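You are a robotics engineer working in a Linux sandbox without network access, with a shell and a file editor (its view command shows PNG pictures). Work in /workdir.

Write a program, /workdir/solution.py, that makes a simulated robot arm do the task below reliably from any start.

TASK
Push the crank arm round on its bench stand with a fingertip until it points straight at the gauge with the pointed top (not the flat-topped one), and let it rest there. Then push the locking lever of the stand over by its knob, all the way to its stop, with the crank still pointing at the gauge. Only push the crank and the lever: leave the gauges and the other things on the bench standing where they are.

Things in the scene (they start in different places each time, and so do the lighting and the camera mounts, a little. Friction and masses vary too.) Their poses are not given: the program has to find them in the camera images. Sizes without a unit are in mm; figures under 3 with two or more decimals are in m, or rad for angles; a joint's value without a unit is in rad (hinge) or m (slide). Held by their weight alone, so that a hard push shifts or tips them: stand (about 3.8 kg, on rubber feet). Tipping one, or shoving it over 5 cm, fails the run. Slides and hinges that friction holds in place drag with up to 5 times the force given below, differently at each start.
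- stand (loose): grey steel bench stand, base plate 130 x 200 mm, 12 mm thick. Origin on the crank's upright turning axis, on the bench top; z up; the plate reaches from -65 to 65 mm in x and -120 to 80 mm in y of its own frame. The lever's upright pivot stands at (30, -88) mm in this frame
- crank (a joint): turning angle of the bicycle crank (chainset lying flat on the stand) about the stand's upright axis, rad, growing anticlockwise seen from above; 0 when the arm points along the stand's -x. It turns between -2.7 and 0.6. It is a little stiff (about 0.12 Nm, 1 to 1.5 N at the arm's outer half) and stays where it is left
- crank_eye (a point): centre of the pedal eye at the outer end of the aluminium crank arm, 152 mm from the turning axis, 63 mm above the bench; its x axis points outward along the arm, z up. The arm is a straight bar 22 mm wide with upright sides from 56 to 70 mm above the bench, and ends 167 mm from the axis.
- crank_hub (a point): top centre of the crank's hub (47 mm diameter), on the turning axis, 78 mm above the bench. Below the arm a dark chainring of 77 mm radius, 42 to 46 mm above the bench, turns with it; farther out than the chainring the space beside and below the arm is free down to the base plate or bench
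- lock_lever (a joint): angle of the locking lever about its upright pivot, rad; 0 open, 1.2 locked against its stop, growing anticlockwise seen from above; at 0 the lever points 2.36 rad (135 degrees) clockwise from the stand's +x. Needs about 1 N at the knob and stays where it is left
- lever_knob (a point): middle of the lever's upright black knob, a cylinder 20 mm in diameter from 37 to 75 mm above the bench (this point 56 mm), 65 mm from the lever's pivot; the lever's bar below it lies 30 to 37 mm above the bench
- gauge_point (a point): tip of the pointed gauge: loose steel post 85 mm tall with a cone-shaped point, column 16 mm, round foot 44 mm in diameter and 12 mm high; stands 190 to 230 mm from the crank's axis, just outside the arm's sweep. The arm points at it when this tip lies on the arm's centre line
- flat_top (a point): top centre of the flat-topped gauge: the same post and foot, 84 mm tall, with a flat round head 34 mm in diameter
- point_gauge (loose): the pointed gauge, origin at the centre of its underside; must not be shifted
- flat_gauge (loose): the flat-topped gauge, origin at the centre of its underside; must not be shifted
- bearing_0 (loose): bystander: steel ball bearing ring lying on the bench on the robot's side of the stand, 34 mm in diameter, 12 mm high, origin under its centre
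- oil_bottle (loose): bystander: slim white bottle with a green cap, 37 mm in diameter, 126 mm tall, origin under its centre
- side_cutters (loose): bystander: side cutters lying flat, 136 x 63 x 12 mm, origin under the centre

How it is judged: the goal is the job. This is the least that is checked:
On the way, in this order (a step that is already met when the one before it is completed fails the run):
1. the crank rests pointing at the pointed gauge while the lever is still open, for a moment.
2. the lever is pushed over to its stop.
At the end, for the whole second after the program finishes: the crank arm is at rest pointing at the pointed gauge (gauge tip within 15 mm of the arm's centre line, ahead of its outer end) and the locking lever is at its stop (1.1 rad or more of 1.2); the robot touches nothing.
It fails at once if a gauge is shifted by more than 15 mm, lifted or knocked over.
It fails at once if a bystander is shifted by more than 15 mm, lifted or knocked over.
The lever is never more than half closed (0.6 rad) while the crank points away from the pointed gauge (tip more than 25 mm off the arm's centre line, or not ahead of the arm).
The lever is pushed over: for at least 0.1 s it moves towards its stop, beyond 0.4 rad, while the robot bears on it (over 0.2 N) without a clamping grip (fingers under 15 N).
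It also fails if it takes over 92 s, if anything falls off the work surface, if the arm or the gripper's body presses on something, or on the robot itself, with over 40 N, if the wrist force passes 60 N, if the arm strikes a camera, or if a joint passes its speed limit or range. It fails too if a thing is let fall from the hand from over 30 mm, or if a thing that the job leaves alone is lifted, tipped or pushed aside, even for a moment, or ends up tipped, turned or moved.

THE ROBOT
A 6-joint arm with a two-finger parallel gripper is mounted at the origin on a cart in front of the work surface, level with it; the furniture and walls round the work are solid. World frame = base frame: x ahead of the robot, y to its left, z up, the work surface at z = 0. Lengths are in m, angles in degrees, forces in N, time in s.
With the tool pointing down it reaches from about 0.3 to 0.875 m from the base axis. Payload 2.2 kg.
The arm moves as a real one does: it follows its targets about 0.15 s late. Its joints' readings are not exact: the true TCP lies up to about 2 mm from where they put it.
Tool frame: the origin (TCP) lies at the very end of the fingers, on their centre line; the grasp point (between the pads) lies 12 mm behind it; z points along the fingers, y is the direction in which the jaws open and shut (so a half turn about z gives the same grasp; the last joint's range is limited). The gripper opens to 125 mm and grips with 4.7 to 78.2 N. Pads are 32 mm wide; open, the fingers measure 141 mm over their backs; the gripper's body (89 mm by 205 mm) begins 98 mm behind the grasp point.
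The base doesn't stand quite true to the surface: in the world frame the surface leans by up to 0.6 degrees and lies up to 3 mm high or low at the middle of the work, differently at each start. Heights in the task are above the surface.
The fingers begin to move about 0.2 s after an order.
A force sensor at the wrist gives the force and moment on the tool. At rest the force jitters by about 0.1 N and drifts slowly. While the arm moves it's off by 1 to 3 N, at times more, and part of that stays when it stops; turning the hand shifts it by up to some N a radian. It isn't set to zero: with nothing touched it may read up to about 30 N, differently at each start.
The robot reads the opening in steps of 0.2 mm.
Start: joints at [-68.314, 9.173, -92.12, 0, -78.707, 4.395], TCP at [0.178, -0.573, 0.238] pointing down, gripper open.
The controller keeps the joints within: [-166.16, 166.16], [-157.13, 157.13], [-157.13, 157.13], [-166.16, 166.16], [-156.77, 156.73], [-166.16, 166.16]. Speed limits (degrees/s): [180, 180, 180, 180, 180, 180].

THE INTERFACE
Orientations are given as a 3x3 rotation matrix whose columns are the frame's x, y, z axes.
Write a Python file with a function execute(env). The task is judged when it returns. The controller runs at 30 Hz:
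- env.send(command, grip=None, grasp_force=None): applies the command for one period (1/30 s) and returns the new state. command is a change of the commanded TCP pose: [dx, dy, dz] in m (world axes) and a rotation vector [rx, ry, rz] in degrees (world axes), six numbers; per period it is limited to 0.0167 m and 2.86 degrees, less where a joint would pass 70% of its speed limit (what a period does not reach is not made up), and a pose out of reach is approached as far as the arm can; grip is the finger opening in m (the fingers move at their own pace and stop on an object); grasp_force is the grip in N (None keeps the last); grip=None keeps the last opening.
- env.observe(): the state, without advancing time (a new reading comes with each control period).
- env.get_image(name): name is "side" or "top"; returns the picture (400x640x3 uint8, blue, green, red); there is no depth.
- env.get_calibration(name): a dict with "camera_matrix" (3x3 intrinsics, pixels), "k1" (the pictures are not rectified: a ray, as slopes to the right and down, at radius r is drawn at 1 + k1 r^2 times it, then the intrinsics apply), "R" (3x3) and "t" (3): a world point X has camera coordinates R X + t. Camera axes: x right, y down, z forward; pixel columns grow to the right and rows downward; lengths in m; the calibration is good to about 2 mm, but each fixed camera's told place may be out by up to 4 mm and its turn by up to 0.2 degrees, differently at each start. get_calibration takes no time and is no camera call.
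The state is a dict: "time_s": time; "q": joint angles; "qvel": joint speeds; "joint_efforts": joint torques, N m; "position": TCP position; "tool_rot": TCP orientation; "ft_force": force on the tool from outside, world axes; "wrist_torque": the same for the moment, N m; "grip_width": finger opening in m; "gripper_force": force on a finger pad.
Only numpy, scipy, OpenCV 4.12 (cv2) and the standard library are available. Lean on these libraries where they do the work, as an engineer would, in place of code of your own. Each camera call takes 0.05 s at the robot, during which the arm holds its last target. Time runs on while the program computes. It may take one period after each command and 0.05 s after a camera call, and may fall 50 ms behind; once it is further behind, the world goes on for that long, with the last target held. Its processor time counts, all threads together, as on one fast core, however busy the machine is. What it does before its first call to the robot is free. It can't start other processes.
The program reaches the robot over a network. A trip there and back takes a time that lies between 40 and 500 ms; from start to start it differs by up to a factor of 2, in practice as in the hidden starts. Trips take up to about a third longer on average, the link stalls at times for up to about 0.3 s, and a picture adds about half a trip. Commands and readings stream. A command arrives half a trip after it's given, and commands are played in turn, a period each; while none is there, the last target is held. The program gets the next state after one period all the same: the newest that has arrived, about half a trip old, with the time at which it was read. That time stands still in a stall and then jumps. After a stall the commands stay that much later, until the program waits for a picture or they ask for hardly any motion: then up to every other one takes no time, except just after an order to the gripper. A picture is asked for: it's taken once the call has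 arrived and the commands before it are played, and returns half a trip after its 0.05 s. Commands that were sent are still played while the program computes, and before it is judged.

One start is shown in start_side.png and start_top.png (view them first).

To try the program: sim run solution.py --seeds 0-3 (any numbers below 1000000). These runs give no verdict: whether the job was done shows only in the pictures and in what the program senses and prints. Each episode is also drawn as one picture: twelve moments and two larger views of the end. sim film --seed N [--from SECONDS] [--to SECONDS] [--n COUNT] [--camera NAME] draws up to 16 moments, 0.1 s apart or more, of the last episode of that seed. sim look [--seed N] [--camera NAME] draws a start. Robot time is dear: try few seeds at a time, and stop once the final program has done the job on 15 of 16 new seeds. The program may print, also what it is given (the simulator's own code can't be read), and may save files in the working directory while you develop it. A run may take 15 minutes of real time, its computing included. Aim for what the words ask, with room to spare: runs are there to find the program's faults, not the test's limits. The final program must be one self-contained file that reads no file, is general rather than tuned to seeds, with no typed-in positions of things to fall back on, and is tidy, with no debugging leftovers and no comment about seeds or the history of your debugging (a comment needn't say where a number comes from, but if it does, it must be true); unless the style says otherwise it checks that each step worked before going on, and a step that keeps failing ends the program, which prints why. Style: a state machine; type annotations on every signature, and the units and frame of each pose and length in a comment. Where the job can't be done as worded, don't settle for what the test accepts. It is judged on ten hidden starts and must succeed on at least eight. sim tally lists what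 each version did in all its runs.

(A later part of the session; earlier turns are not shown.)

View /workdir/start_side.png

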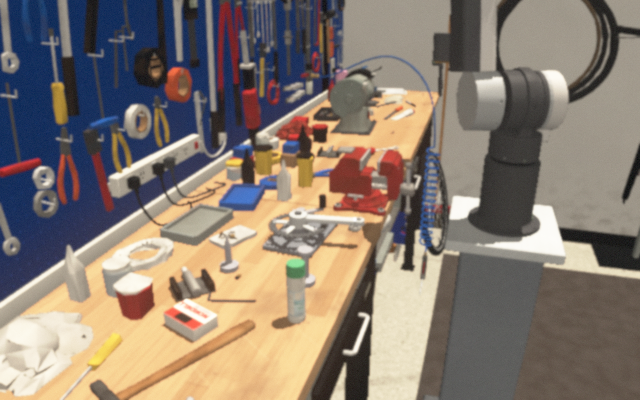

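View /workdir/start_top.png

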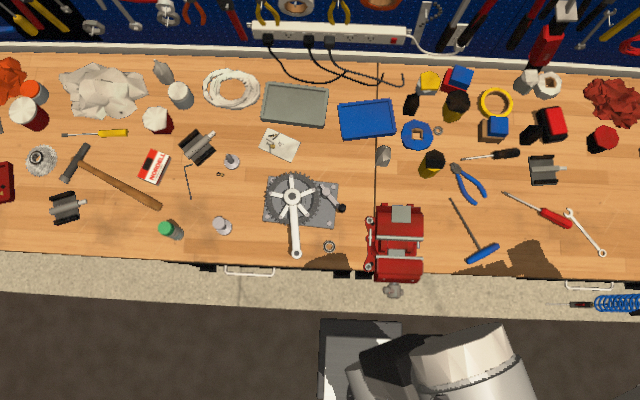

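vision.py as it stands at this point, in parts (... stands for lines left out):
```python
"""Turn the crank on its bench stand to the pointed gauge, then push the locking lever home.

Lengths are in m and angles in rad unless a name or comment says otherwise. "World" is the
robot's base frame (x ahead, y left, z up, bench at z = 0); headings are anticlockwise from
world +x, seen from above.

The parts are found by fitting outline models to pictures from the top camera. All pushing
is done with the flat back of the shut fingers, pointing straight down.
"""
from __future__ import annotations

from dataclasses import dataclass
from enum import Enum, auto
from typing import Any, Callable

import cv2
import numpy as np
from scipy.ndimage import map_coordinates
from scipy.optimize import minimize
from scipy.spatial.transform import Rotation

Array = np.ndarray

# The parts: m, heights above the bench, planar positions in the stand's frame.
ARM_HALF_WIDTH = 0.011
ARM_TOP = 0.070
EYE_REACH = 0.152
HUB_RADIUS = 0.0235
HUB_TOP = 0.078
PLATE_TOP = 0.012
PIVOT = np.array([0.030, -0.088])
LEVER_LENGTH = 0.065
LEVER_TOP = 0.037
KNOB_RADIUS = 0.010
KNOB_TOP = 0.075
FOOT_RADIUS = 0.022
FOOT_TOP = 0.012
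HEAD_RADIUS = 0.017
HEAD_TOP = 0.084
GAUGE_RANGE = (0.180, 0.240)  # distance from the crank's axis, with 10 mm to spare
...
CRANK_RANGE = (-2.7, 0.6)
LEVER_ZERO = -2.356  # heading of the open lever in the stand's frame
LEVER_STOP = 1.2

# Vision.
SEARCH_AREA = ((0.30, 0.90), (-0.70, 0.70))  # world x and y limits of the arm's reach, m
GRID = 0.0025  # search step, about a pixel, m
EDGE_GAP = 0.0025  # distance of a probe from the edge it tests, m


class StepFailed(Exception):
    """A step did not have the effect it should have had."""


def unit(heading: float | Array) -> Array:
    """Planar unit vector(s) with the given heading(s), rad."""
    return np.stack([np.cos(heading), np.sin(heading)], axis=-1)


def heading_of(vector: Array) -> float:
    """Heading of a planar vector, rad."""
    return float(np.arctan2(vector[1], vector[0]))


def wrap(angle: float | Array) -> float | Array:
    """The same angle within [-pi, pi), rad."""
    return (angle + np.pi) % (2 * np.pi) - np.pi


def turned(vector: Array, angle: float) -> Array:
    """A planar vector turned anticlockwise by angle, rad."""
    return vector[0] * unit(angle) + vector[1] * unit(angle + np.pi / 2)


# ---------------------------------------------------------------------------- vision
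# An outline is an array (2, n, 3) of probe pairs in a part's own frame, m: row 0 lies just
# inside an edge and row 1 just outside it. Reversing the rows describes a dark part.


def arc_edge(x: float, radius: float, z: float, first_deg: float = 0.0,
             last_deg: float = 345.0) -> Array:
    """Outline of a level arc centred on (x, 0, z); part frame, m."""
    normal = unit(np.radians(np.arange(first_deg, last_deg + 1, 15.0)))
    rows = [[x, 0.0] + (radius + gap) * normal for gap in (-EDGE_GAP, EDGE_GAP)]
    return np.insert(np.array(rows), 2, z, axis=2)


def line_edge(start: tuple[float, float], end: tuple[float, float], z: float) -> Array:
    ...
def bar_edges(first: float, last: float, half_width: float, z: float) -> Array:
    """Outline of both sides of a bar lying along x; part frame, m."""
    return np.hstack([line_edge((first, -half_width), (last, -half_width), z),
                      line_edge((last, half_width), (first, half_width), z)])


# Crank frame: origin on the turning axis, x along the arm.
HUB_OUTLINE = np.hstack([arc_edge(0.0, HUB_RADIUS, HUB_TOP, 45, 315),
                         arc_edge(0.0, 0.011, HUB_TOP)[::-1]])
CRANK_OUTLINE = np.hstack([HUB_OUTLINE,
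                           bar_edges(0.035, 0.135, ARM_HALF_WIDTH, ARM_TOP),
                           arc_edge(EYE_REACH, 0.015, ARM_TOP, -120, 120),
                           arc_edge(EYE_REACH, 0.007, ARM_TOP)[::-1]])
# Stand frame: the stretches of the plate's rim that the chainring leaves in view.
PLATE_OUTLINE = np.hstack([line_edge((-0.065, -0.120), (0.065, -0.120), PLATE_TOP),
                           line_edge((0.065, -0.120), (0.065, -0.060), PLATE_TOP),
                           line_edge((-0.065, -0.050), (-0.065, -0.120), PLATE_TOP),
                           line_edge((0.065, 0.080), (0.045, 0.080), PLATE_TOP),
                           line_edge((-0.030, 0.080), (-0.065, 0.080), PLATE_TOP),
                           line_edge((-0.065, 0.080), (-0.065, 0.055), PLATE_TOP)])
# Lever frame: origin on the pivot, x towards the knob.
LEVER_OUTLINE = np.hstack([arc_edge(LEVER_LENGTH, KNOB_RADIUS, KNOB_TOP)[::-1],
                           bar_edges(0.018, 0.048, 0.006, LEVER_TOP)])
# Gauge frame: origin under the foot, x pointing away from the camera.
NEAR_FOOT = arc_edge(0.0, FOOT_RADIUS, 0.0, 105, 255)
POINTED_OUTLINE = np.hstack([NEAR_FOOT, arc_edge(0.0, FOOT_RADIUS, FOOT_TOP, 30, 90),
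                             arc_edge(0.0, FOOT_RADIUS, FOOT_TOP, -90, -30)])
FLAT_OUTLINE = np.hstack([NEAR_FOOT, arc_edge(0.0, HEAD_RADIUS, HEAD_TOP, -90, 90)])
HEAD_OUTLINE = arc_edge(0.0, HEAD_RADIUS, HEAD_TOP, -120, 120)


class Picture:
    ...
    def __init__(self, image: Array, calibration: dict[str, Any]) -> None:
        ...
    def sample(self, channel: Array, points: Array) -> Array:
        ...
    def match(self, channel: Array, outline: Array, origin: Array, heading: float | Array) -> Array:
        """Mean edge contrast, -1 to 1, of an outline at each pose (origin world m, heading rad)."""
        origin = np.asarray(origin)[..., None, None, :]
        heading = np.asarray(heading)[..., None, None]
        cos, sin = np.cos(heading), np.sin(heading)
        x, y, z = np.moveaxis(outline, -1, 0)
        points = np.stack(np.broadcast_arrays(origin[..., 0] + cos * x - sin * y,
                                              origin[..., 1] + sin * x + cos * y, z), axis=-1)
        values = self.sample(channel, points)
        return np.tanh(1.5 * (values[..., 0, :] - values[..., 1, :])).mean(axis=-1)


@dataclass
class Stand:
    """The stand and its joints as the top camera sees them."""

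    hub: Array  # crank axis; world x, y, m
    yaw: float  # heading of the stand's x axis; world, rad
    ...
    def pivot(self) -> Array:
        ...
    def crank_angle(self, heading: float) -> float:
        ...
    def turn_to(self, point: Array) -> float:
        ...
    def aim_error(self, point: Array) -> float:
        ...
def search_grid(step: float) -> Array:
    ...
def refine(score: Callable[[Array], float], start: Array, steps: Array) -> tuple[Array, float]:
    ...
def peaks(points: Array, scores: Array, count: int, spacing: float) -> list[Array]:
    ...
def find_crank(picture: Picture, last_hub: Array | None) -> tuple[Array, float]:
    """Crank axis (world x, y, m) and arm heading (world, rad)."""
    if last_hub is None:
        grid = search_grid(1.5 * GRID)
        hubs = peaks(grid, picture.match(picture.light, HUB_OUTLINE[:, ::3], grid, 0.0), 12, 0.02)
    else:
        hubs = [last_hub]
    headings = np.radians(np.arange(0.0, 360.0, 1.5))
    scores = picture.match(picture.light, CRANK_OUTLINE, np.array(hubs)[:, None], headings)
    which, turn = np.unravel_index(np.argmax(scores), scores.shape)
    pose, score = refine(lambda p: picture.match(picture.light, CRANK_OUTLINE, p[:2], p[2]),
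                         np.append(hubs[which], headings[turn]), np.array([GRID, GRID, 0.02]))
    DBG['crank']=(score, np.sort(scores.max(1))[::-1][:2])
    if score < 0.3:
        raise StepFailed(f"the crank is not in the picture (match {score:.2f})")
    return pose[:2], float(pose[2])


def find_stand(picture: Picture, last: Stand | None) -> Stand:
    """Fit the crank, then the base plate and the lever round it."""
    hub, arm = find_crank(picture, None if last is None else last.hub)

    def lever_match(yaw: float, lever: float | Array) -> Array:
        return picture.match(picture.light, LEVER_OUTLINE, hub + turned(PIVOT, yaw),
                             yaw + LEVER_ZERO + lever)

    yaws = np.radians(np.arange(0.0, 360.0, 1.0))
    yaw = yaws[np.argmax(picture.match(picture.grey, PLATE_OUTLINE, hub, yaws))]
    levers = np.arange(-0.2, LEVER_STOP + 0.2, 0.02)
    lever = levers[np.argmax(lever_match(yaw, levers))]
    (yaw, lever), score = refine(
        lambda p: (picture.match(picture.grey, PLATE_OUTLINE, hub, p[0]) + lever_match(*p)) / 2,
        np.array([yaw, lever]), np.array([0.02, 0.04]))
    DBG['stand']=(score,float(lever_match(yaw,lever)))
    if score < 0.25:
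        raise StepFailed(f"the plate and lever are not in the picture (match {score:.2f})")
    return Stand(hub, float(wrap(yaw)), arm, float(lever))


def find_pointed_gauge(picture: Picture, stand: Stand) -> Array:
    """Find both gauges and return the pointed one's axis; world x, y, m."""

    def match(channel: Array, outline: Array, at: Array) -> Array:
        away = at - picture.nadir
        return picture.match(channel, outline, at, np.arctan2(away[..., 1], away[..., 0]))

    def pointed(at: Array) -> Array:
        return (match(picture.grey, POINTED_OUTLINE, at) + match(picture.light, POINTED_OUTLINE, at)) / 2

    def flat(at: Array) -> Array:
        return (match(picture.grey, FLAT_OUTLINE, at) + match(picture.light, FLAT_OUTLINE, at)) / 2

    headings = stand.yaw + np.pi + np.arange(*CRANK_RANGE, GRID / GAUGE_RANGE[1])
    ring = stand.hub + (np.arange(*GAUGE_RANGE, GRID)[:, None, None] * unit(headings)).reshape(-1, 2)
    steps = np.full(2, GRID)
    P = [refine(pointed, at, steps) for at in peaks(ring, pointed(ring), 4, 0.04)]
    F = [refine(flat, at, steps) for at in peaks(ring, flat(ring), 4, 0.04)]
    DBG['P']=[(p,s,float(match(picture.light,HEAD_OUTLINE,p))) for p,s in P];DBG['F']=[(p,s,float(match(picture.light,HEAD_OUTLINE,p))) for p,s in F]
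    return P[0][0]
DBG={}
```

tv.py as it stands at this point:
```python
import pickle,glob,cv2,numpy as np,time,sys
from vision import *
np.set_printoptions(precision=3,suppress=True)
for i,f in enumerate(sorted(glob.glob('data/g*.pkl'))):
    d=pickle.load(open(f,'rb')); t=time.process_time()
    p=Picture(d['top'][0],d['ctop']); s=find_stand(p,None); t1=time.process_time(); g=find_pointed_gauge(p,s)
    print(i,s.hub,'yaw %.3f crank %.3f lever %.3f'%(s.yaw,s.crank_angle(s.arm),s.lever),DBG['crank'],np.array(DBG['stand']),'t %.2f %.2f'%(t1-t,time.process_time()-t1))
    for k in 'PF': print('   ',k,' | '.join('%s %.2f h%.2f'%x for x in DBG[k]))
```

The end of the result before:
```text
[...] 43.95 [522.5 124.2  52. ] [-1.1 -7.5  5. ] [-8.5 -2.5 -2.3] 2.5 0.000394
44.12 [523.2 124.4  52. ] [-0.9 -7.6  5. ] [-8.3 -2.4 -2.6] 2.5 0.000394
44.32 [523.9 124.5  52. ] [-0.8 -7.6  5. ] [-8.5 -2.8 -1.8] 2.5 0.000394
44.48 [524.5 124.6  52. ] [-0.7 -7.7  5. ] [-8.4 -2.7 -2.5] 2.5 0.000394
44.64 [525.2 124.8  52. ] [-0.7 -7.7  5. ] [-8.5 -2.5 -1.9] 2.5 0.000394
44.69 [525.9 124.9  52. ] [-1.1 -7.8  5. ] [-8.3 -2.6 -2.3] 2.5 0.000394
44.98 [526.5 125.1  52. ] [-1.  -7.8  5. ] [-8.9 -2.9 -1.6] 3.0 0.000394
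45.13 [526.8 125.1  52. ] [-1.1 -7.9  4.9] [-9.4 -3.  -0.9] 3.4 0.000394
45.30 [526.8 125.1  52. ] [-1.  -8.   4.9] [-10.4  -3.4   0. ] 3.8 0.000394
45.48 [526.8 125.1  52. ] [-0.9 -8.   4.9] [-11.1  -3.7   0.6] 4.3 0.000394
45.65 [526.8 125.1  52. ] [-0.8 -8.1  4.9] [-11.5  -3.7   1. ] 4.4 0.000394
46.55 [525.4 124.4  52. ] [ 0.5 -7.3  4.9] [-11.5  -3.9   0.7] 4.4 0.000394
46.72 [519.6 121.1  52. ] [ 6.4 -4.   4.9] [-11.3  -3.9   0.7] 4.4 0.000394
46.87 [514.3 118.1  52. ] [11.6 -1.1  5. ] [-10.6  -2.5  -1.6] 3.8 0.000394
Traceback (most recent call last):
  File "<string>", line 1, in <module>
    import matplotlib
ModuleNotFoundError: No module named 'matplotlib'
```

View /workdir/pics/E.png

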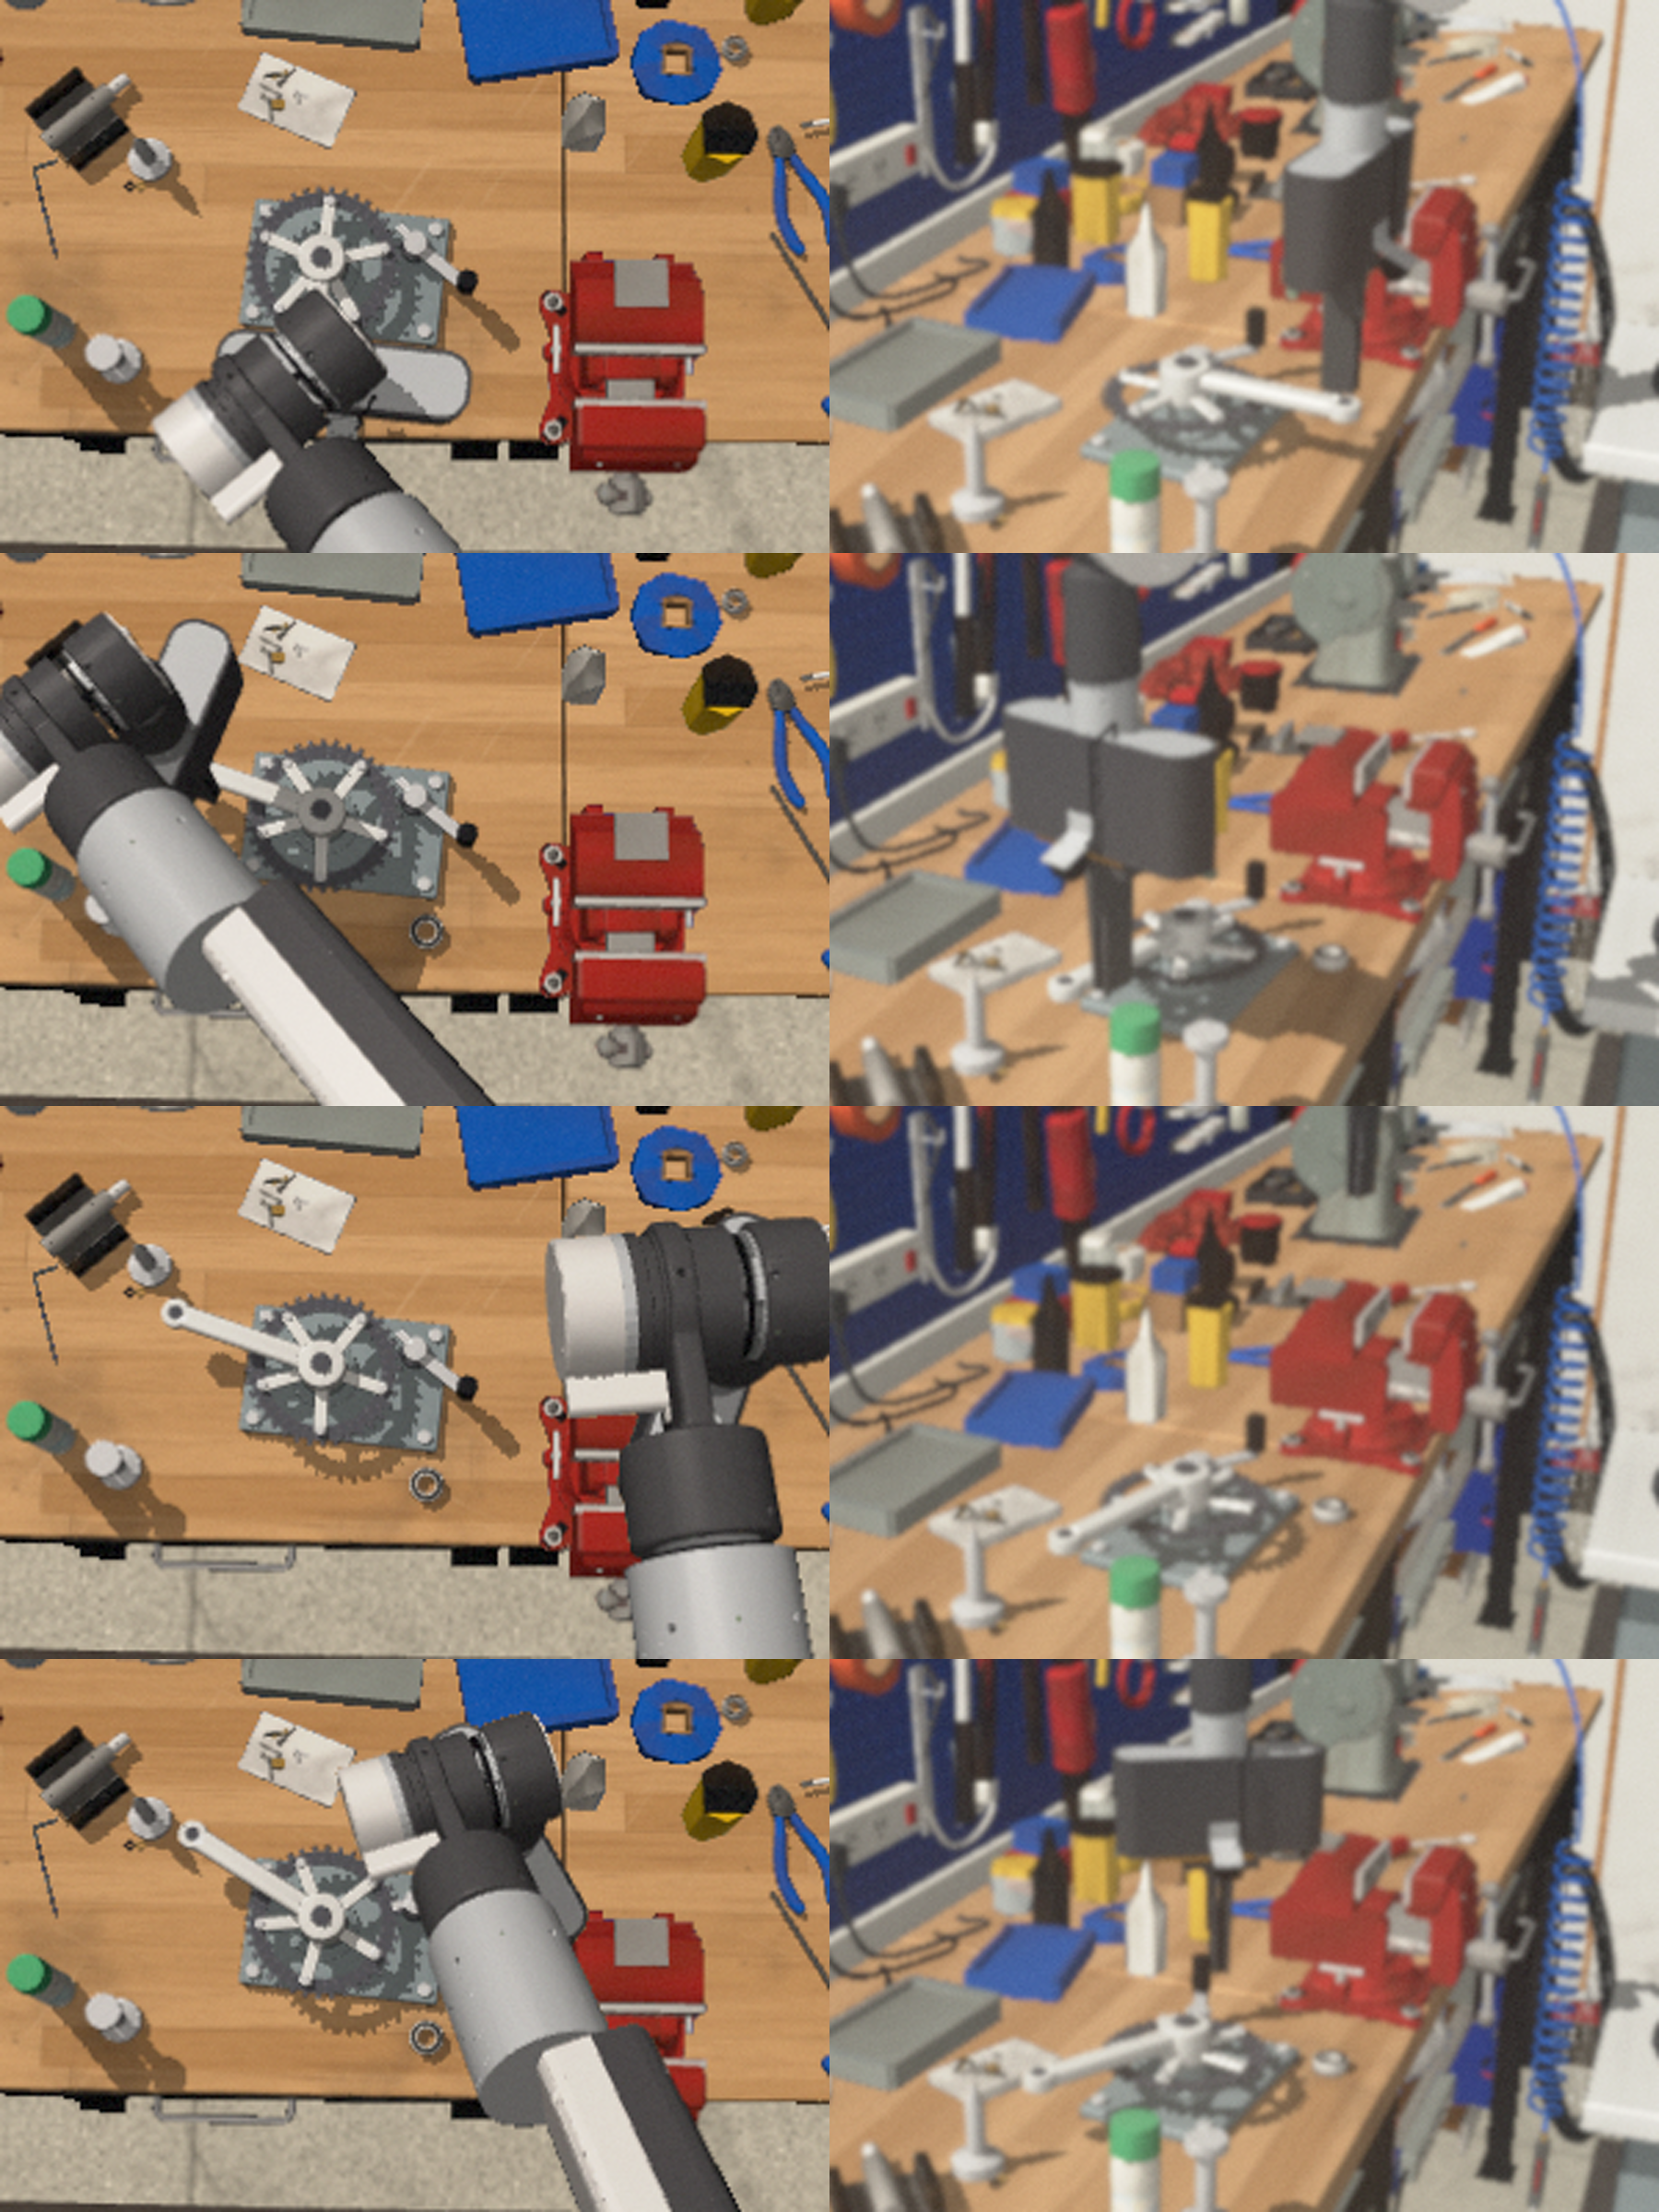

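```bash
cd /workdir; python3 - <<'E'
s=open('vision.py').read()
s=s[:s.index('def find_stand')]
s=s.replace("    DBG['crank']=(score, np.sort(scores.max(1))[::-1][:2])\n","")
s=s.replace("    if score < 0.3:","    if score < MIN_MATCH:")
s=s.replace('''The parts are found by fitting outline models to pictures from the top camera. All pushing
is done with the flat back of the shut fingers, pointing straight down.
''','''The parts are found by fitting outline models to pictures from the top camera. All pushing
is done with the back of the shut fingertips, pointing straight down. The camera's told pose
is too rough to aim the crank in one go, so the first push stops short and the next picture
shows how far crank and finger disagree. The lever's stop is found by feel.
''')
s=s.replace("from dataclasses import dataclass\n","from collections import Counter\nfrom dataclasses import dataclass\n")
s=s.replace("Array = np.ndarray\n","Array = np.ndarray\nPose = tuple[Array, float]  # TCP position (world, m), heading of the tool's x axis (world, rad)\n")
s=s.replace('''EDGE_GAP = 0.0025  # distance of a probe from the edge it tests, m
''','''EDGE_GAP = 0.0025  # distance of a probe from the edge it tests, m
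MIN_MATCH = 0.35  # least edge contrast that counts as having found a part
MIN_HEAD_CONTRAST = 0.25  # least difference in flatness that tells the gauges apart

# The robot.
RATE = 30  # control periods a second
FINGER_BACK = 0.008  # from the TCP to the back of a shut finger, m
GRIP_FORCE = 8.0  # holds the fingers shut, N
WRIST_LIMIT = np.radians(160.0)  # usable range of the last joint, rad
TRAVEL_SPEED = 0.25  # mean speeds of the TCP, m/s
APPROACH_SPEED = 0.04
CRANK_SPEED = 0.06
LEVER_SPEED = 0.025
CREEP_SPEED = 0.004
TURN_SPEED = 0.9  # mean speed of the tool about its axis, rad/s
TRAVEL_HEIGHT = 0.26  # TCP heights; world z, m
HOVER_HEIGHT = 0.095
PUSH_HEIGHT = 0.052
PARK_RADIUS = 0.43  # TCP distance from the base axis while a picture is taken, m
PARK_SWING = 0.7  # how far clockwise of the stand the arm waits, about the base axis, rad

# The pushes.
CLEARANCE = 0.020  # gap between finger and part on the way down and up, m
CRANK_REACH = 0.125  # distance of the finger from the crank's axis, m
FIRST_PUSH_SHORT = 0.15  # crank turn left over by the first push, rad
MAX_STROKE = 2.3  # longest crank turn that the last joint can follow, rad
CREEP_RANGE = (LEVER_STOP - 0.2, LEVER_STOP + 0.3)  # lever angles to feel for the stop in, rad
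STOP_RISE = 1.2  # rise of the finger force that marks the lever's stop, N
MAX_FORCE = 18.0  # change of the wrist force at which a move near the stand is broken off, N
AIM_TOLERANCE = 0.005  # miss at the gauge that is good enough to lock, m
FINAL_TOLERANCE = 0.010  # miss at the gauge accepted after locking, m
LEVER_OPEN = 0.5  # lever angles as seen by the camera, rad
LEVER_HOME = 1.13
LAST_START = 76.0  # latest time at which a push may begin, s
''')
s=s.replace("LEVER_TOP = 0.037\n","LEVER_TOP = 0.037\n")
a=s.index("# Lever frame:"); b=s.index("NEAR_FOOT =")
s=s[:a]+'''# Lever frame: origin on the pivot, x towards the knob.
BAR_OUTLINE = bar_edges(0.018, 0.045, 0.006, LEVER_TOP)
# Frame of an upright post: origin on the bench under it, x pointing away from the camera.
KNOB_OUTLINE = np.hstack([arc_edge(0.0, KNOB_RADIUS, KNOB_TOP, -90, 90),
                          arc_edge(0.0, KNOB_RADIUS, LEVER_TOP, 90, 270)])[::-1]
'''+s[b:]
s=s.replace('''.mean(axis=-1)


@dataclass''','''.mean(axis=-1)

    def match_post(self, channel: Array, outline: Array, origin: Array) -> Array:
        """The same for the outline of an upright post standing at origin (world x, y, m)."""
        away = origin - self.nadir
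        return self.match(channel, outline, origin, np.arctan2(away[..., 1], away[..., 0]))


@dataclass''')
s+='''def find_stand(picture: Picture, last: Stand | None) -> Stand:
    """Fit the crank, then the base plate and the lever round it."""
    hub, arm = find_crank(picture, None if last is None else last.hub)

    def plate_match(yaw: float | Array) -> Array:
        return picture.match(picture.grey, PLATE_OUTLINE, hub, yaw)

    def lever_match(yaw: float, lever: float | Array) -> Array:
        pivot, heading = hub + turned(PIVOT, yaw), yaw + LEVER_ZERO + lever  # world; m, rad
        knob = picture.match_post(picture.light, KNOB_OUTLINE, pivot + LEVER_LENGTH * unit(heading))
        return 0.7 * knob + 0.3 * picture.match(picture.light, BAR_OUTLINE, pivot, heading)

    yaws = np.radians(np.arange(0.0, 360.0, 1.0))
    yaw = yaws[np.argmax(plate_match(yaws))]
    levers = np.arange(-0.2, LEVER_STOP + 0.2, 0.02)
    lever = levers[np.argmax(lever_match(yaw, levers))]
    (yaw, lever), _ = refine(lambda p: plate_match(p[0]) + lever_match(p[0], p[1]),
                             np.array([yaw, lever]), np.array([0.02, 0.04]))
    score = min(plate_match(yaw), lever_match(yaw, lever))
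    if score < MIN_MATCH:
        raise StepFailed(f"the base plate or the lever is not in the picture (match {score:.2f})")
    return Stand(hub, float(wrap(yaw)), arm, float(lever))


def find_pointed_gauge(picture: Picture, stand: Stand) -> Array:
    """Find both gauges and return the axis of the one without a head; world x, y, m."""

    def fit(outline: Array, at: Array) -> Array:
        return (picture.match_post(picture.grey, outline, at)
                + picture.match_post(picture.light, outline, at)) / 2

    def either(at: Array) -> Array:
        return np.maximum(fit(POINTED_OUTLINE, at), fit(FLAT_OUTLINE, at))

    headings = stand.yaw + np.pi + np.arange(*CRANK_RANGE, GRID / GAUGE_RANGE[1])
    radii = np.arange(*GAUGE_RANGE, GRID)
    ring = stand.hub + (radii[:, None, None] * unit(headings)).reshape(-1, 2)  # world x, y, m
    posts = np.array([refine(either, at, np.full(2, GRID))[0]
                      for at in peaks(ring, either(ring), 2, 2 * FOOT_RADIUS)])
    if either(posts).min() < MIN_MATCH:
        raise StepFailed("there are not two gauges round the stand")
    flatness = (fit(FLAT_OUTLINE, posts) - fit(POINTED_OUTLINE, posts)
                + picture.match_post(picture.light, HEAD_OUTLINE, posts))
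    if np.ptp(flatness) < MIN_HEAD_CONTRAST:
        raise StepFailed("the two gauges look alike")
    return posts[np.argmin(flatness)]


# ---------------------------------------------------------------------------- motion


@dataclass
class Stroke:
    """Finger poses for pushing a part round an upright axis, square on to it."""

    axis: Array  # world x, y, m
    reach: float  # from the axis to the finger, along the part, m
    half_width: float  # from the part's centre line to its pushed side, m
    direction: float  # +1 anticlockwise, -1 clockwise
    flip: float = 0.0  # tool heading less the part's heading, a multiple of pi, rad

    def pose(self, heading: float, gap: float = 0.0, height: float = PUSH_HEIGHT) -> Pose:
        """Pose with the finger gap (m) behind the part at heading (world, rad); height in m."""
        behind = -self.direction * (self.half_width + FINGER_BACK + gap)
        planar = self.axis + turned(np.array([self.reach, behind]), heading)
        return np.append(planar, height), heading + self.flip


class Robot:
    """Smooth moves of the downward-pointing tool, with the fingers shut."""

    def __init__(self, env: Any) -> None:
        self.env = env
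        self.state = env.observe()
        self.position = np.array(self.state["position"])  # commanded TCP; world, m
        self.rotation = Rotation.from_matrix(self.state["tool_rot"])  # commanded; world
        self.yaw = heading_of(self.state["tool_rot"][:2, 0])  # commanded, not wrapped; world, rad
        self.free_force = np.array(self.state["ft_force"])  # reading out of contact; world, N

    def command(self, pose: Pose) -> None:
        """Command a pose for one period."""
        position, yaw = pose
        rotation = Rotation.from_euler("xz", [np.pi, yaw])
        turn = (rotation * self.rotation.inv()).as_rotvec(degrees=True)
        self.state = self.env.send(np.append(position - self.position, turn),
                                   grip=0.0, grasp_force=GRIP_FORCE)
        self.position, self.rotation, self.yaw = position, rotation, yaw

    def dwell(self, seconds: float) -> None:
        """Hold the commanded pose."""
        for _ in range(round(seconds * RATE)):
            self.command((self.position, self.yaw))

    def check_force(self) -> None:
        """Fail if the tool bears harder on something than a push calls for."""
        force = np.linalg.norm(self.state["ft_force"] - self.free_force)
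        if force > MAX_FORCE:
            raise StepFailed(f"the finger met {force:.0f} N of resistance")

    def follow(self, path: Callable[[float], Pose], speed: float, guarded: bool = False) -> None:
        """Ease along a path given over 0..1 at a mean speed, m/s."""
        positions, yaws = zip(*(path(u) for u in np.linspace(0.0, 1.0, 20)))
        length = np.linalg.norm(np.diff(positions, axis=0), axis=1).sum()  # m
        seconds = max(length / speed, abs(yaws[-1] - yaws[0]) / TURN_SPEED, 0.4)
        for u in np.linspace(0.0, 1.0, round(seconds * RATE) + 1)[1:]:
            self.command(path(u * u * (3.0 - 2.0 * u)))
            if guarded:
                self.check_force()

    def move(self, pose: Pose, speed: float, guarded: bool = False) -> None:
        """Go to a pose in a straight line at a mean speed, m/s."""
        start, end = np.append(self.position, self.yaw), np.append(*pose)

        def path(u: float) -> Pose:
            x, y, z, yaw = start + u * (end - start)
            return np.array([x, y, z]), yaw

        self.follow(path, speed, guarded)

    def swing(self, pose: Pose) -> None:
        """Go to a pose in free space on an arc round the base, and come to rest there."""
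        start, end = (np.array([np.hypot(*p[:2]), heading_of(p), p[2], yaw])
                      for p, yaw in ((self.position, self.yaw), pose))

        def path(u: float) -> Pose:
            radius, azimuth, z, yaw = start + u * (end - start)
            return np.append(radius * unit(azimuth), z), yaw

        self.follow(path, TRAVEL_SPEED)
        self.settle()

    def settle(self) -> None:
        """Wait for the arm to rest; if it rests off target, reckon on from the reading."""
        moving_at = self.state["time_s"]
        for _ in range(3 * RATE):
            self.command((self.position, self.yaw))
            error = np.linalg.norm(self.state["position"] - self.position)  # m
            if error > 0.02 or np.abs(self.state["qvel"]).max() > 1.0:
                moving_at = self.state["time_s"]
            elif self.state["time_s"] - moving_at > 0.2:
                if error > 0.003:
                    self.position = np.array(self.state["position"])
                    self.rotation = Rotation.from_matrix(self.state["tool_rot"])
                return
        raise StepFailed("the arm did not come to rest at its target")

    def rise(self) -> None:
        """Go straight up to the travel height."""
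        self.move((np.append(self.position[:2], TRAVEL_HEIGHT), self.yaw), TRAVEL_SPEED)

    def park(self, hub: Array) -> None:
        """Clear the top camera's view of the stand at hub (world x, y, m)."""
        azimuth = heading_of(hub) - PARK_SWING
        yaw = self.yaw + azimuth - heading_of(self.position)  # leaves the last joint as it is
        self.swing((np.append(PARK_RADIUS * unit(azimuth), TRAVEL_HEIGHT), yaw))

    def choose_flip(self, stroke: Stroke, first: float, last: float) -> float:
        """Nearest flip (rad) with which the last joint can follow the part's headings (rad)."""
        poses = [stroke.pose(heading) for heading in np.linspace(first, last, 10)]
        wrist = np.radians(self.state["q"][5]) + np.array(
            [heading_of(p) - heading_of(self.position) - (yaw - self.yaw) for p, yaw in poses])
        flips = [flip for flip in np.pi * np.arange(-4, 5)
                 if np.abs(wrist - flip).max() < WRIST_LIMIT]
        if not flips:
            raise StepFailed("the push is beyond the range of the last joint")
        return min(flips, key=lambda flip: abs(first + flip - self.yaw))

    def engage(self, stroke: Stroke, heading: float) -> None:
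        """Come down behind a part lying at heading (world, rad) and move up to it."""
        self.swing(stroke.pose(heading, CLEARANCE, TRAVEL_HEIGHT))
        self.free_force = np.array(self.state["ft_force"])
        self.move(stroke.pose(heading, CLEARANCE, HOVER_HEIGHT), TRAVEL_SPEED / 1.5)
        self.move(stroke.pose(heading, CLEARANCE), APPROACH_SPEED, guarded=True)
        self.move(stroke.pose(heading), APPROACH_SPEED / 2, guarded=True)

    def sweep(self, stroke: Stroke, first: float, last: float, speed: float) -> None:
        """Push a part from one heading to another (world, rad) at a mean speed, m/s."""
        self.follow(lambda u: stroke.pose(first + u * (last - first)), speed, guarded=True)
        self.dwell(0.6)

    def withdraw(self, stroke: Stroke) -> None:
        """Back away from the pushed part, if down beside it, and rise."""
        if self.position[2] < PUSH_HEIGHT + 0.001:
            self.move(stroke.pose(self.yaw - stroke.flip, CLEARANCE), APPROACH_SPEED)
        self.rise()


# ---------------------------------------------------------------------------- the job


class State(Enum):
    SURVEY = auto()
    TURN_CRANK = auto()
    CHECK_AIM = auto()
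    PUSH_LEVER = auto()
    CHECK_LOCK = auto()
    DONE = auto()
    FAILED = auto()


class Job:
    """The state machine: every push is followed by a look at what it did."""

    stand: Stand  # as last seen
    gauge: Array  # axis of the pointed gauge; world x, y, m

    def __init__(self, env: Any) -> None:
        self.env = env
        self.robot = Robot(env)
        self.visits: Counter[State] = Counter()
        self.problem = ""  # why the last step fell short
        self.pushed_to: float | None = None  # heading the finger last pushed to; world, rad
        self.slip: float | None = None  # finger's heading less the crank's in the picture, rad
        self.stop_felt = False

    def picture(self) -> Picture:
        """A fresh picture from the top camera."""
        return Picture(self.env.get_image("top"), self.env.get_calibration("top"))

    def look(self) -> None:
        """Get out of the camera's way and measure the stand again."""
        self.robot.park(self.stand.hub)
        self.stand = find_stand(self.picture(), self.stand)
        print(f"{self.robot.state['time_s']:.1f} s: crank "
              f"{1000 * self.stand.aim_error(self.gauge):.1f} mm off the gauge, "
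              f"lever at {self.stand.lever:.2f} rad")

    def survey(self) -> State:
        """Find the stand and the pointed gauge."""
        picture = self.picture()
        self.stand = find_stand(picture, None)
        self.gauge = find_pointed_gauge(picture, self.stand)
        if self.stand.lever > LEVER_OPEN:
            raise StepFailed("the lever is not open")
        self.robot.rise()
        return State.TURN_CRANK

    def turn_crank(self) -> State:
        """Push the crank towards the gauge, stopping short while the slip is unknown."""
        turn = self.stand.turn_to(self.gauge)
        direction = float(np.copysign(1.0, turn))
        size = np.clip(abs(turn) - (FIRST_PUSH_SHORT if self.slip is None else 0.0), 0.0, MAX_STROKE)
        first = self.stand.arm + (self.slip or 0.0)  # world, rad
        last = first + direction * size
        stroke = Stroke(self.stand.hub, CRANK_REACH, ARM_HALF_WIDTH, direction)
        stroke.flip = self.robot.choose_flip(stroke, first, last)
        try:
            self.robot.engage(stroke, first)
            self.robot.sweep(stroke, first, last, min(CRANK_SPEED, 0.015 + 0.04 * size))
            self.pushed_to = last
        finally:
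            self.robot.withdraw(stroke)
        return State.CHECK_AIM

    def check_aim(self) -> State:
        """See where the crank rests and learn the slip from the last push."""
        self.look()
        if self.pushed_to is not None:
            slip, self.pushed_to = float(wrap(self.pushed_to - self.stand.arm)), None
            if abs(slip) * CRANK_REACH < CLEARANCE:  # otherwise the finger lost the arm
                self.slip = slip
        if self.stand.aim_error(self.gauge) > AIM_TOLERANCE:
            self.problem = "the crank does not point at the gauge"
            return State.TURN_CRANK
        return State.PUSH_LEVER

    def push_lever(self) -> State:
        """Push the lever most of the way, then creep on until its stop is felt."""
        zero = self.stand.yaw + LEVER_ZERO  # heading of the open lever; world, rad
        first = zero + min(self.stand.lever, CREEP_RANGE[0])
        near, beyond = zero + np.array(CREEP_RANGE)
        stroke = Stroke(self.stand.pivot, LEVER_LENGTH, KNOB_RADIUS, 1.0)
        stroke.flip = self.robot.choose_flip(stroke, first, beyond)
        self.stop_felt = False
        try:
            self.robot.engage(stroke, first)
            self.robot.sweep(stroke, first, near, LEVER_SPEED)
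            # A repeated push starts out of contact, so it has the drag to overcome as well.
            at_stop = self.robot.state["gripper_force"] + STOP_RISE * self.visits[State.PUSH_LEVER] ** 2
            for heading in np.arange(near, beyond, CREEP_SPEED / LEVER_LENGTH / RATE):
                self.robot.command(stroke.pose(heading))
                self.robot.check_force()
                if self.robot.state["gripper_force"] > at_stop:
                    self.stop_felt = True
                    break
        finally:
            self.robot.withdraw(stroke)
        return State.CHECK_LOCK

    def check_lock(self) -> State:
        """Confirm that the lever is home and the crank still points at the gauge."""
        self.look()
        if self.stand.aim_error(self.gauge) > FINAL_TOLERANCE:
            raise StepFailed("the crank moved off the gauge while it was being locked")
        if self.stop_felt and self.stand.lever > LEVER_HOME:
            return State.DONE
        self.problem = "the lever was not both felt and seen to be at its stop"
        return State.PUSH_LEVER

    def run(self) -> State:
        """Step through the states until the job is done or a step keeps failing."""
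        # Per state: its action, the state to go on from if that fails, the visits allowed.
        table = {State.SURVEY: (self.survey, State.SURVEY, 3),
                 State.TURN_CRANK: (self.turn_crank, State.CHECK_AIM, 4),
                 State.CHECK_AIM: (self.check_aim, State.CHECK_AIM, 6),
                 State.PUSH_LEVER: (self.push_lever, State.CHECK_LOCK, 2),
                 State.CHECK_LOCK: (self.check_lock, State.CHECK_LOCK, 4)}
        state = State.SURVEY
        while state is not State.DONE:
            action, fallback, allowed = table[state]
            self.visits[state] += 1
            late = (state in (State.TURN_CRANK, State.PUSH_LEVER)
                    and self.robot.state["time_s"] > LAST_START)
            if late or self.visits[state] > allowed:
                print(f"Giving up at {state.name}, out of {'time' if late else 'tries'}: {self.problem}")
                return State.FAILED
            try:
                state = action()
            except StepFailed as failure:
                print(f"{state.name} failed: {failure}")
                self.problem, state = str(failure), fallback
        print("Done: the crank points at the pointed gauge and the lever is at its stop.")
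        return state


def execute(env: Any) -> None:
    """Entry point."""
    Job(env).run()
'''
open('solution.py','w').write(s)
E
cat > tv.py <<'E'
import pickle,glob,cv2,numpy as np,time,sys
from solution import *
np.set_printoptions(precision=3,suppress=True)
for i,f in enumerate(sorted(glob.glob('data/g*.pkl'))):
    d=pickle.load(open(f,'rb'))
    for im in d['top'][:2]:
        p=Picture(im,d['ctop']); s=find_stand(p,None); g=find_pointed_gauge(p,s)
        print(i,s.hub,'yaw %.3f crank %.3f lever %.3f'%(s.yaw,s.crank_angle(s.arm),s.lever),g,'turn %.3f r %.3f'%(s.turn_to(g),np.linalg.norm(g-s.hub)))
log,ims=pickle.load(open('exp.pkl','rb'))
E
python3 tv.py
cat > mkdbg.sh <<'E'
# solution.py plus recording of states and pictures (development only)
cat solution.py > dbg.py
cat >> dbg.py <<'F'

import pickle,time
class Rec:
    def __init__(s,e): s.e=e; s.log=[]; s.ims=[]
    def observe(s): return s.e.observe()
    def get_calibration(s,n): return s.e.get_calibration(n)
    def get_image(s,n): im=s.e.get_image(n); s.ims.append(im); return im
    def send(s,c,**k): st=s.e.send(c,**k); s.log.append((c,st)); return st
def execute(env):
    r=Rec(env); j=Job(r); j.run()
    print('slip mm %.1f'%(j.slip*125),'max pad %.1f'%max(s['gripper_force'] for c,s in r.log),'max q6 %.0f'%max(abs(s['q'][5]) for c,s in r.log))
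    pickle.dump((r.log,r.ims,env.get_calibration('top')),open('/workdir/data/r%d.pkl'%time.time_ns(),'wb'))
F
E
sh mkdbg.sh; sim run dbg.py --seeds 0-3
```

```text
0 [0.542 0.297] yaw -0.050 crank -0.224 lever 0.276 [0.459 0.496] turn -0.901 r 0.216
0 [0.542 0.297] yaw -0.050 crank -0.224 lever 0.274 [0.459 0.496] turn -0.901 r 0.216
1 [0.513 0.311] yaw 0.086 crank 0.024 lever 0.098 [0.387 0.483] turn -1.047 r 0.213
1 [0.513 0.311] yaw 0.086 crank 0.024 lever 0.099 [0.387 0.483] turn -1.047 r 0.213
2 [0.506 0.272] yaw -0.085 crank -0.246 lever 0.140 [0.421 0.47 ] turn -0.834 r 0.216
2 [0.506 0.272] yaw -0.085 crank -0.246 lever 0.143 [0.421 0.471] turn -0.834 r 0.216
3 [0.515 0.271] yaw -0.011 crank -0.021 lever 0.117 [0.417 0.454] turn -1.047 r 0.208
3 [0.515 0.27 ] yaw -0.011 crank -0.021 lever 0.119 [0.417 0.454] turn -1.046 r 0.209
4 [0.499 0.298] yaw 0.096 crank -0.296 lever 0.046 [0.382 0.474] turn -0.787 r 0.212
4 [0.499 0.298] yaw 0.096 crank -0.295 lever 0.045 [0.382 0.474] turn -0.787 r 0.212
5 [0.521 0.266] yaw 0.095 crank -0.207 lever 0.192 [0.411 0.447] turn -0.911 r 0.212
5 [0.521 0.266] yaw 0.094 crank -0.206 lever 0.193 [0.411 0.447] turn -0.911 r 0.212
6 [0.511 0.265] yaw 0.059 crank -0.128 lever 0.230 [0.391 0.434] turn -0.885 r 0.207
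6 [0.51  0.265] yaw 0.058 crank -0.127 lever 0.233 [0.391 0.434] turn -0.885 r 0.207
7 [0.503 0.277] yaw 0.096 crank 0.310 lever 0.270 [0.374 0.455] turn -1.347 r 0.220
7 [0.503 0.277] yaw 0.096 crank 0.310 lever 0.268 [0.373 0.454] turn -1.346 r 0.220
8 [0.506 0.308] yaw 0.053 crank -0.168 lever 0.055 [0.598 0.488] turn -1.932 r 0.202
8 [0.506 0.308] yaw 0.053 crank -0.167 lever 0.056 [0.598 0.488] turn -1.931 r 0.202
9 [0.539 0.267] yaw -0.074 crank -0.112 lever 0.171 [0.668 0.441] turn -2.025 r 0.217
9 [0.539 0.267] yaw -0.073 crank -0.113 lever 0.169 [0.668 0.441] turn -2.025 r 0.217
10 [0.539 0.272] yaw 0.054 crank -0.304 lever 0.003 [0.648 0.449] turn -1.874 r 0.208
10 [0.539 0.272] yaw 0.055 crank -0.305 lever 0.004 [0.648 0.449] turn -1.874 r 0.208
11 [0.49  0.281] yaw -0.098 crank 0.007 lever 0.201 [0.602 0.466] turn -2.026 r 0.216
11 [0.49  0.281] yaw -0.097 crank 0.006 lever 0.198 [0.602 0.466] turn -2.026 r 0.216
seed 0: ran (42.94 s, 0.77 s of it while the program computed)
  peaks (forces smoothed over 0.04 s; joint_speed as a share of its limit): {'wrist_N': 7.15, 'joint_speed': 0.24}
  printed:
    15.7 s: crank 28.0 mm off the gauge, lever at 0.27 rad
    27.1 s: crank 1.9 mm off the gauge, lever at 0.28 rad
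    41.3 s: crank 1.9 mm off the gauge, lever at 1.22 rad
    Done: the crank points at the pointed gauge and the lever is at its stop.
    slip mm 3.6 max pad 3.1 max q6 146
seed 1: ran (44.37 s, 0.47 s of it while the program computed)
  peaks (forces smoothed over 0.04 s; joint_speed as a share of its limit): {'wrist_N': 11.36, 'joint_speed': 0.36}
  printed:
    15.2 s: crank 30.0 mm off the gauge, lever at 0.10 rad
    26.2 s: crank 0.0 mm off the gauge, lever at 0.10 rad
    42.7 s: crank 0.1 mm off the gauge, lever at 1.23 rad
    Done: the crank points at the pointed gauge and the lever is at its stop.
    slip mm 1.3 max pad 4.8 max q6 151
seed 2: ran (42.43 s, 0.53 s of it while the program computed)
  peaks (forces smoothed over 0.04 s; joint_speed as a share of its limit): {'wrist_N': 7.8, 'joint_speed': 0.35}
  printed:
    15.3 s: crank 26.8 mm off the gauge, lever at 0.13 rad
    26.6 s: crank 0.5 mm off the gauge, lever at 0.13 rad
    40.7 s: crank 0.5 mm off the gauge, lever at 1.21 rad
    Done: the crank points at the pointed gauge and the lever is at its stop.
    slip mm 3.8 max pad 3.8 max q6 157
seed 3: ran (42.95 s, 0.35 s of it while the program computed)
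  peaks (forces smoothed over 0.04 s; joint_speed as a share of its limit): {'wrist_N': 8.43, 'joint_speed': 0.35}
  printed:
    14.9 s: crank 38.6 mm off the gauge, lever at 0.05 rad
    26.1 s: crank 1.5 mm off the gauge, lever at 0.04 rad
    41.3 s: crank 1.5 mm off the gauge, lever at 1.21 rad
    Done: the crank points at the pointed gauge and the lever is at its stop.
    slip mm -3.0 max pad 3.7 max q6 153
seed 0 drawn, picture: /workdir/pics/film_17_0.png
seed 1 drawn, picture: /workdir/pics/film_17_1.png
seed 2 drawn, picture: /workdir/pics/film_17_2.png
seed 3 drawn, picture: /workdir/pics/film_17_3.png
4 run
```

View /workdir/pics/film_17_1.png

```bash
cd /workdir; cat > v5.py <<'E'
import pickle,glob,cv2,numpy as np,sys
from solution import *
fs=sorted(glob.glob('data/r*.pkl'))[-int(sys.argv[1]):]
rows=[]
for f in fs:
    log,ims,c=pickle.load(open(f,'rb'))
    g=np.array([s['gripper_force'] for _,s in log]); t=np.array([s['time_s'] for _,s in log]); z=np.array([s['position'][2] for _,s in log])
    k=np.flatnonzero(g>0)[-1]
    print('contact z range %.4f %.4f'%(z[g>0].min(),z[g>0].max()),' '.join('%.1f'%v for v in g[k-210:k+2:6]))
    a=find_stand(Picture(ims[0],c),None); b=find_stand(Picture(ims[-1],c),None)
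    print('   stand shift mm',((b.hub-a.hub)*1e3).round(1),'yaw',round(b.yaw-a.yaw,4))
    rows.append(np.hstack([cv2.resize(i[110:310,150:410],None,fx=1.7,fy=1.7,interpolation=cv2.INTER_CUBIC) for i in (ims[0],ims[-1])]))
cv2.imwrite('pics/F.png',np.vstack([np.hstack(rows[i:i+2]) for i in range(0,len(rows),2)]))
E
python3 v5.py 4
```

View /workdir/pics/F.png

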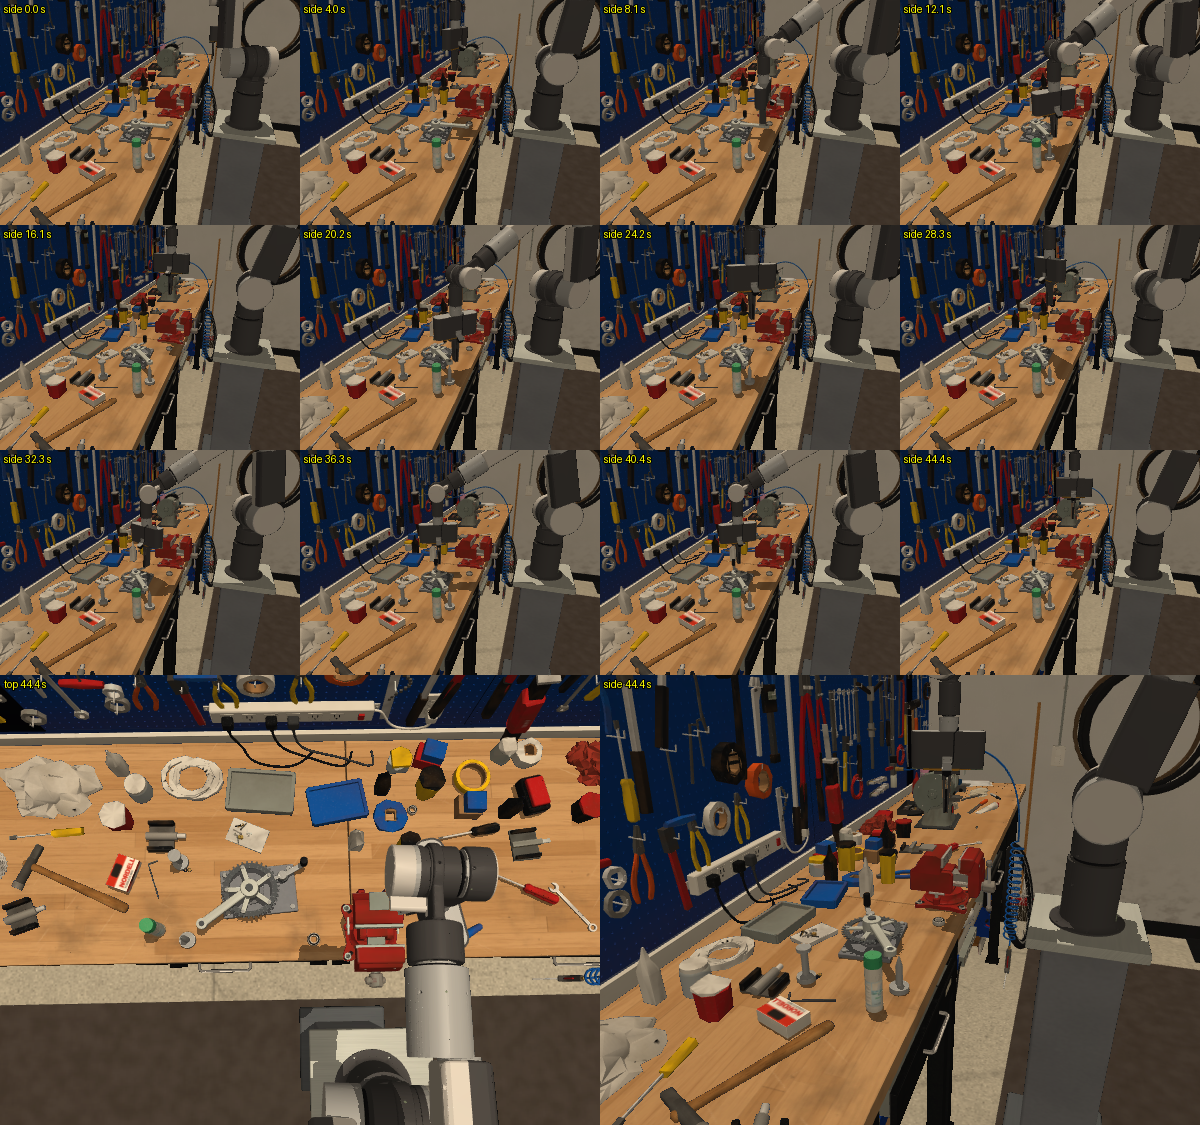

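```text
contact z range 0.0510 0.0529 0.0 0.0 0.0 1.8 1.9 1.9 2.0 1.9 1.9 1.9 1.9 1.8 1.8 1.8 1.8 1.7 1.7 1.7 1.7 1.7 1.7 1.7 1.7 1.7 1.7 1.7 1.8 1.8 1.8 1.8 1.8 2.1 3.0 3.2 3.8 0.5
   stand shift mm [-0.3 -0.4] yaw 0.0037
contact z range 0.0509 0.0523 0.0 0.0 0.0 0.0 0.0 1.0 1.0 1.1 1.1 1.1 1.1 1.0 1.0 1.0 0.9 0.9 0.9 0.9 0.9 0.9 0.9 0.9 0.9 0.9 0.9 0.9 0.9 0.9 0.9 0.9 0.9 0.9 1.4 2.4 3.1 0.2
   stand shift mm [-0.1  0.1] yaw -0.0004
contact z range 0.0505 0.0534 2.7 2.7 2.8 2.8 2.7 2.7 2.7 2.7 2.7 2.7 2.7 2.7 2.7 2.7 2.7 2.7 2.7 2.7 2.7 2.7 2.7 2.7 2.7 2.7 2.7 2.7 2.7 2.7 2.6 2.6 2.7 3.1 3.7 4.4 4.8 0.4
   stand shift mm [-0.4  0.2] yaw -0.003
contact z range 0.0509 0.0532 1.6 1.6 1.6 1.6 1.6 1.6 1.6 1.6 1.6 1.6 1.7 1.7 1.7 1.7 1.8 1.9 1.9 1.9 1.9 1.9 1.9 1.9 1.9 1.9 1.9 1.9 1.9 1.9 1.9 1.9 1.9 1.9 2.5 3.1 3.7 0.8
   stand shift mm [-0.2  0. ] yaw 0.001
```

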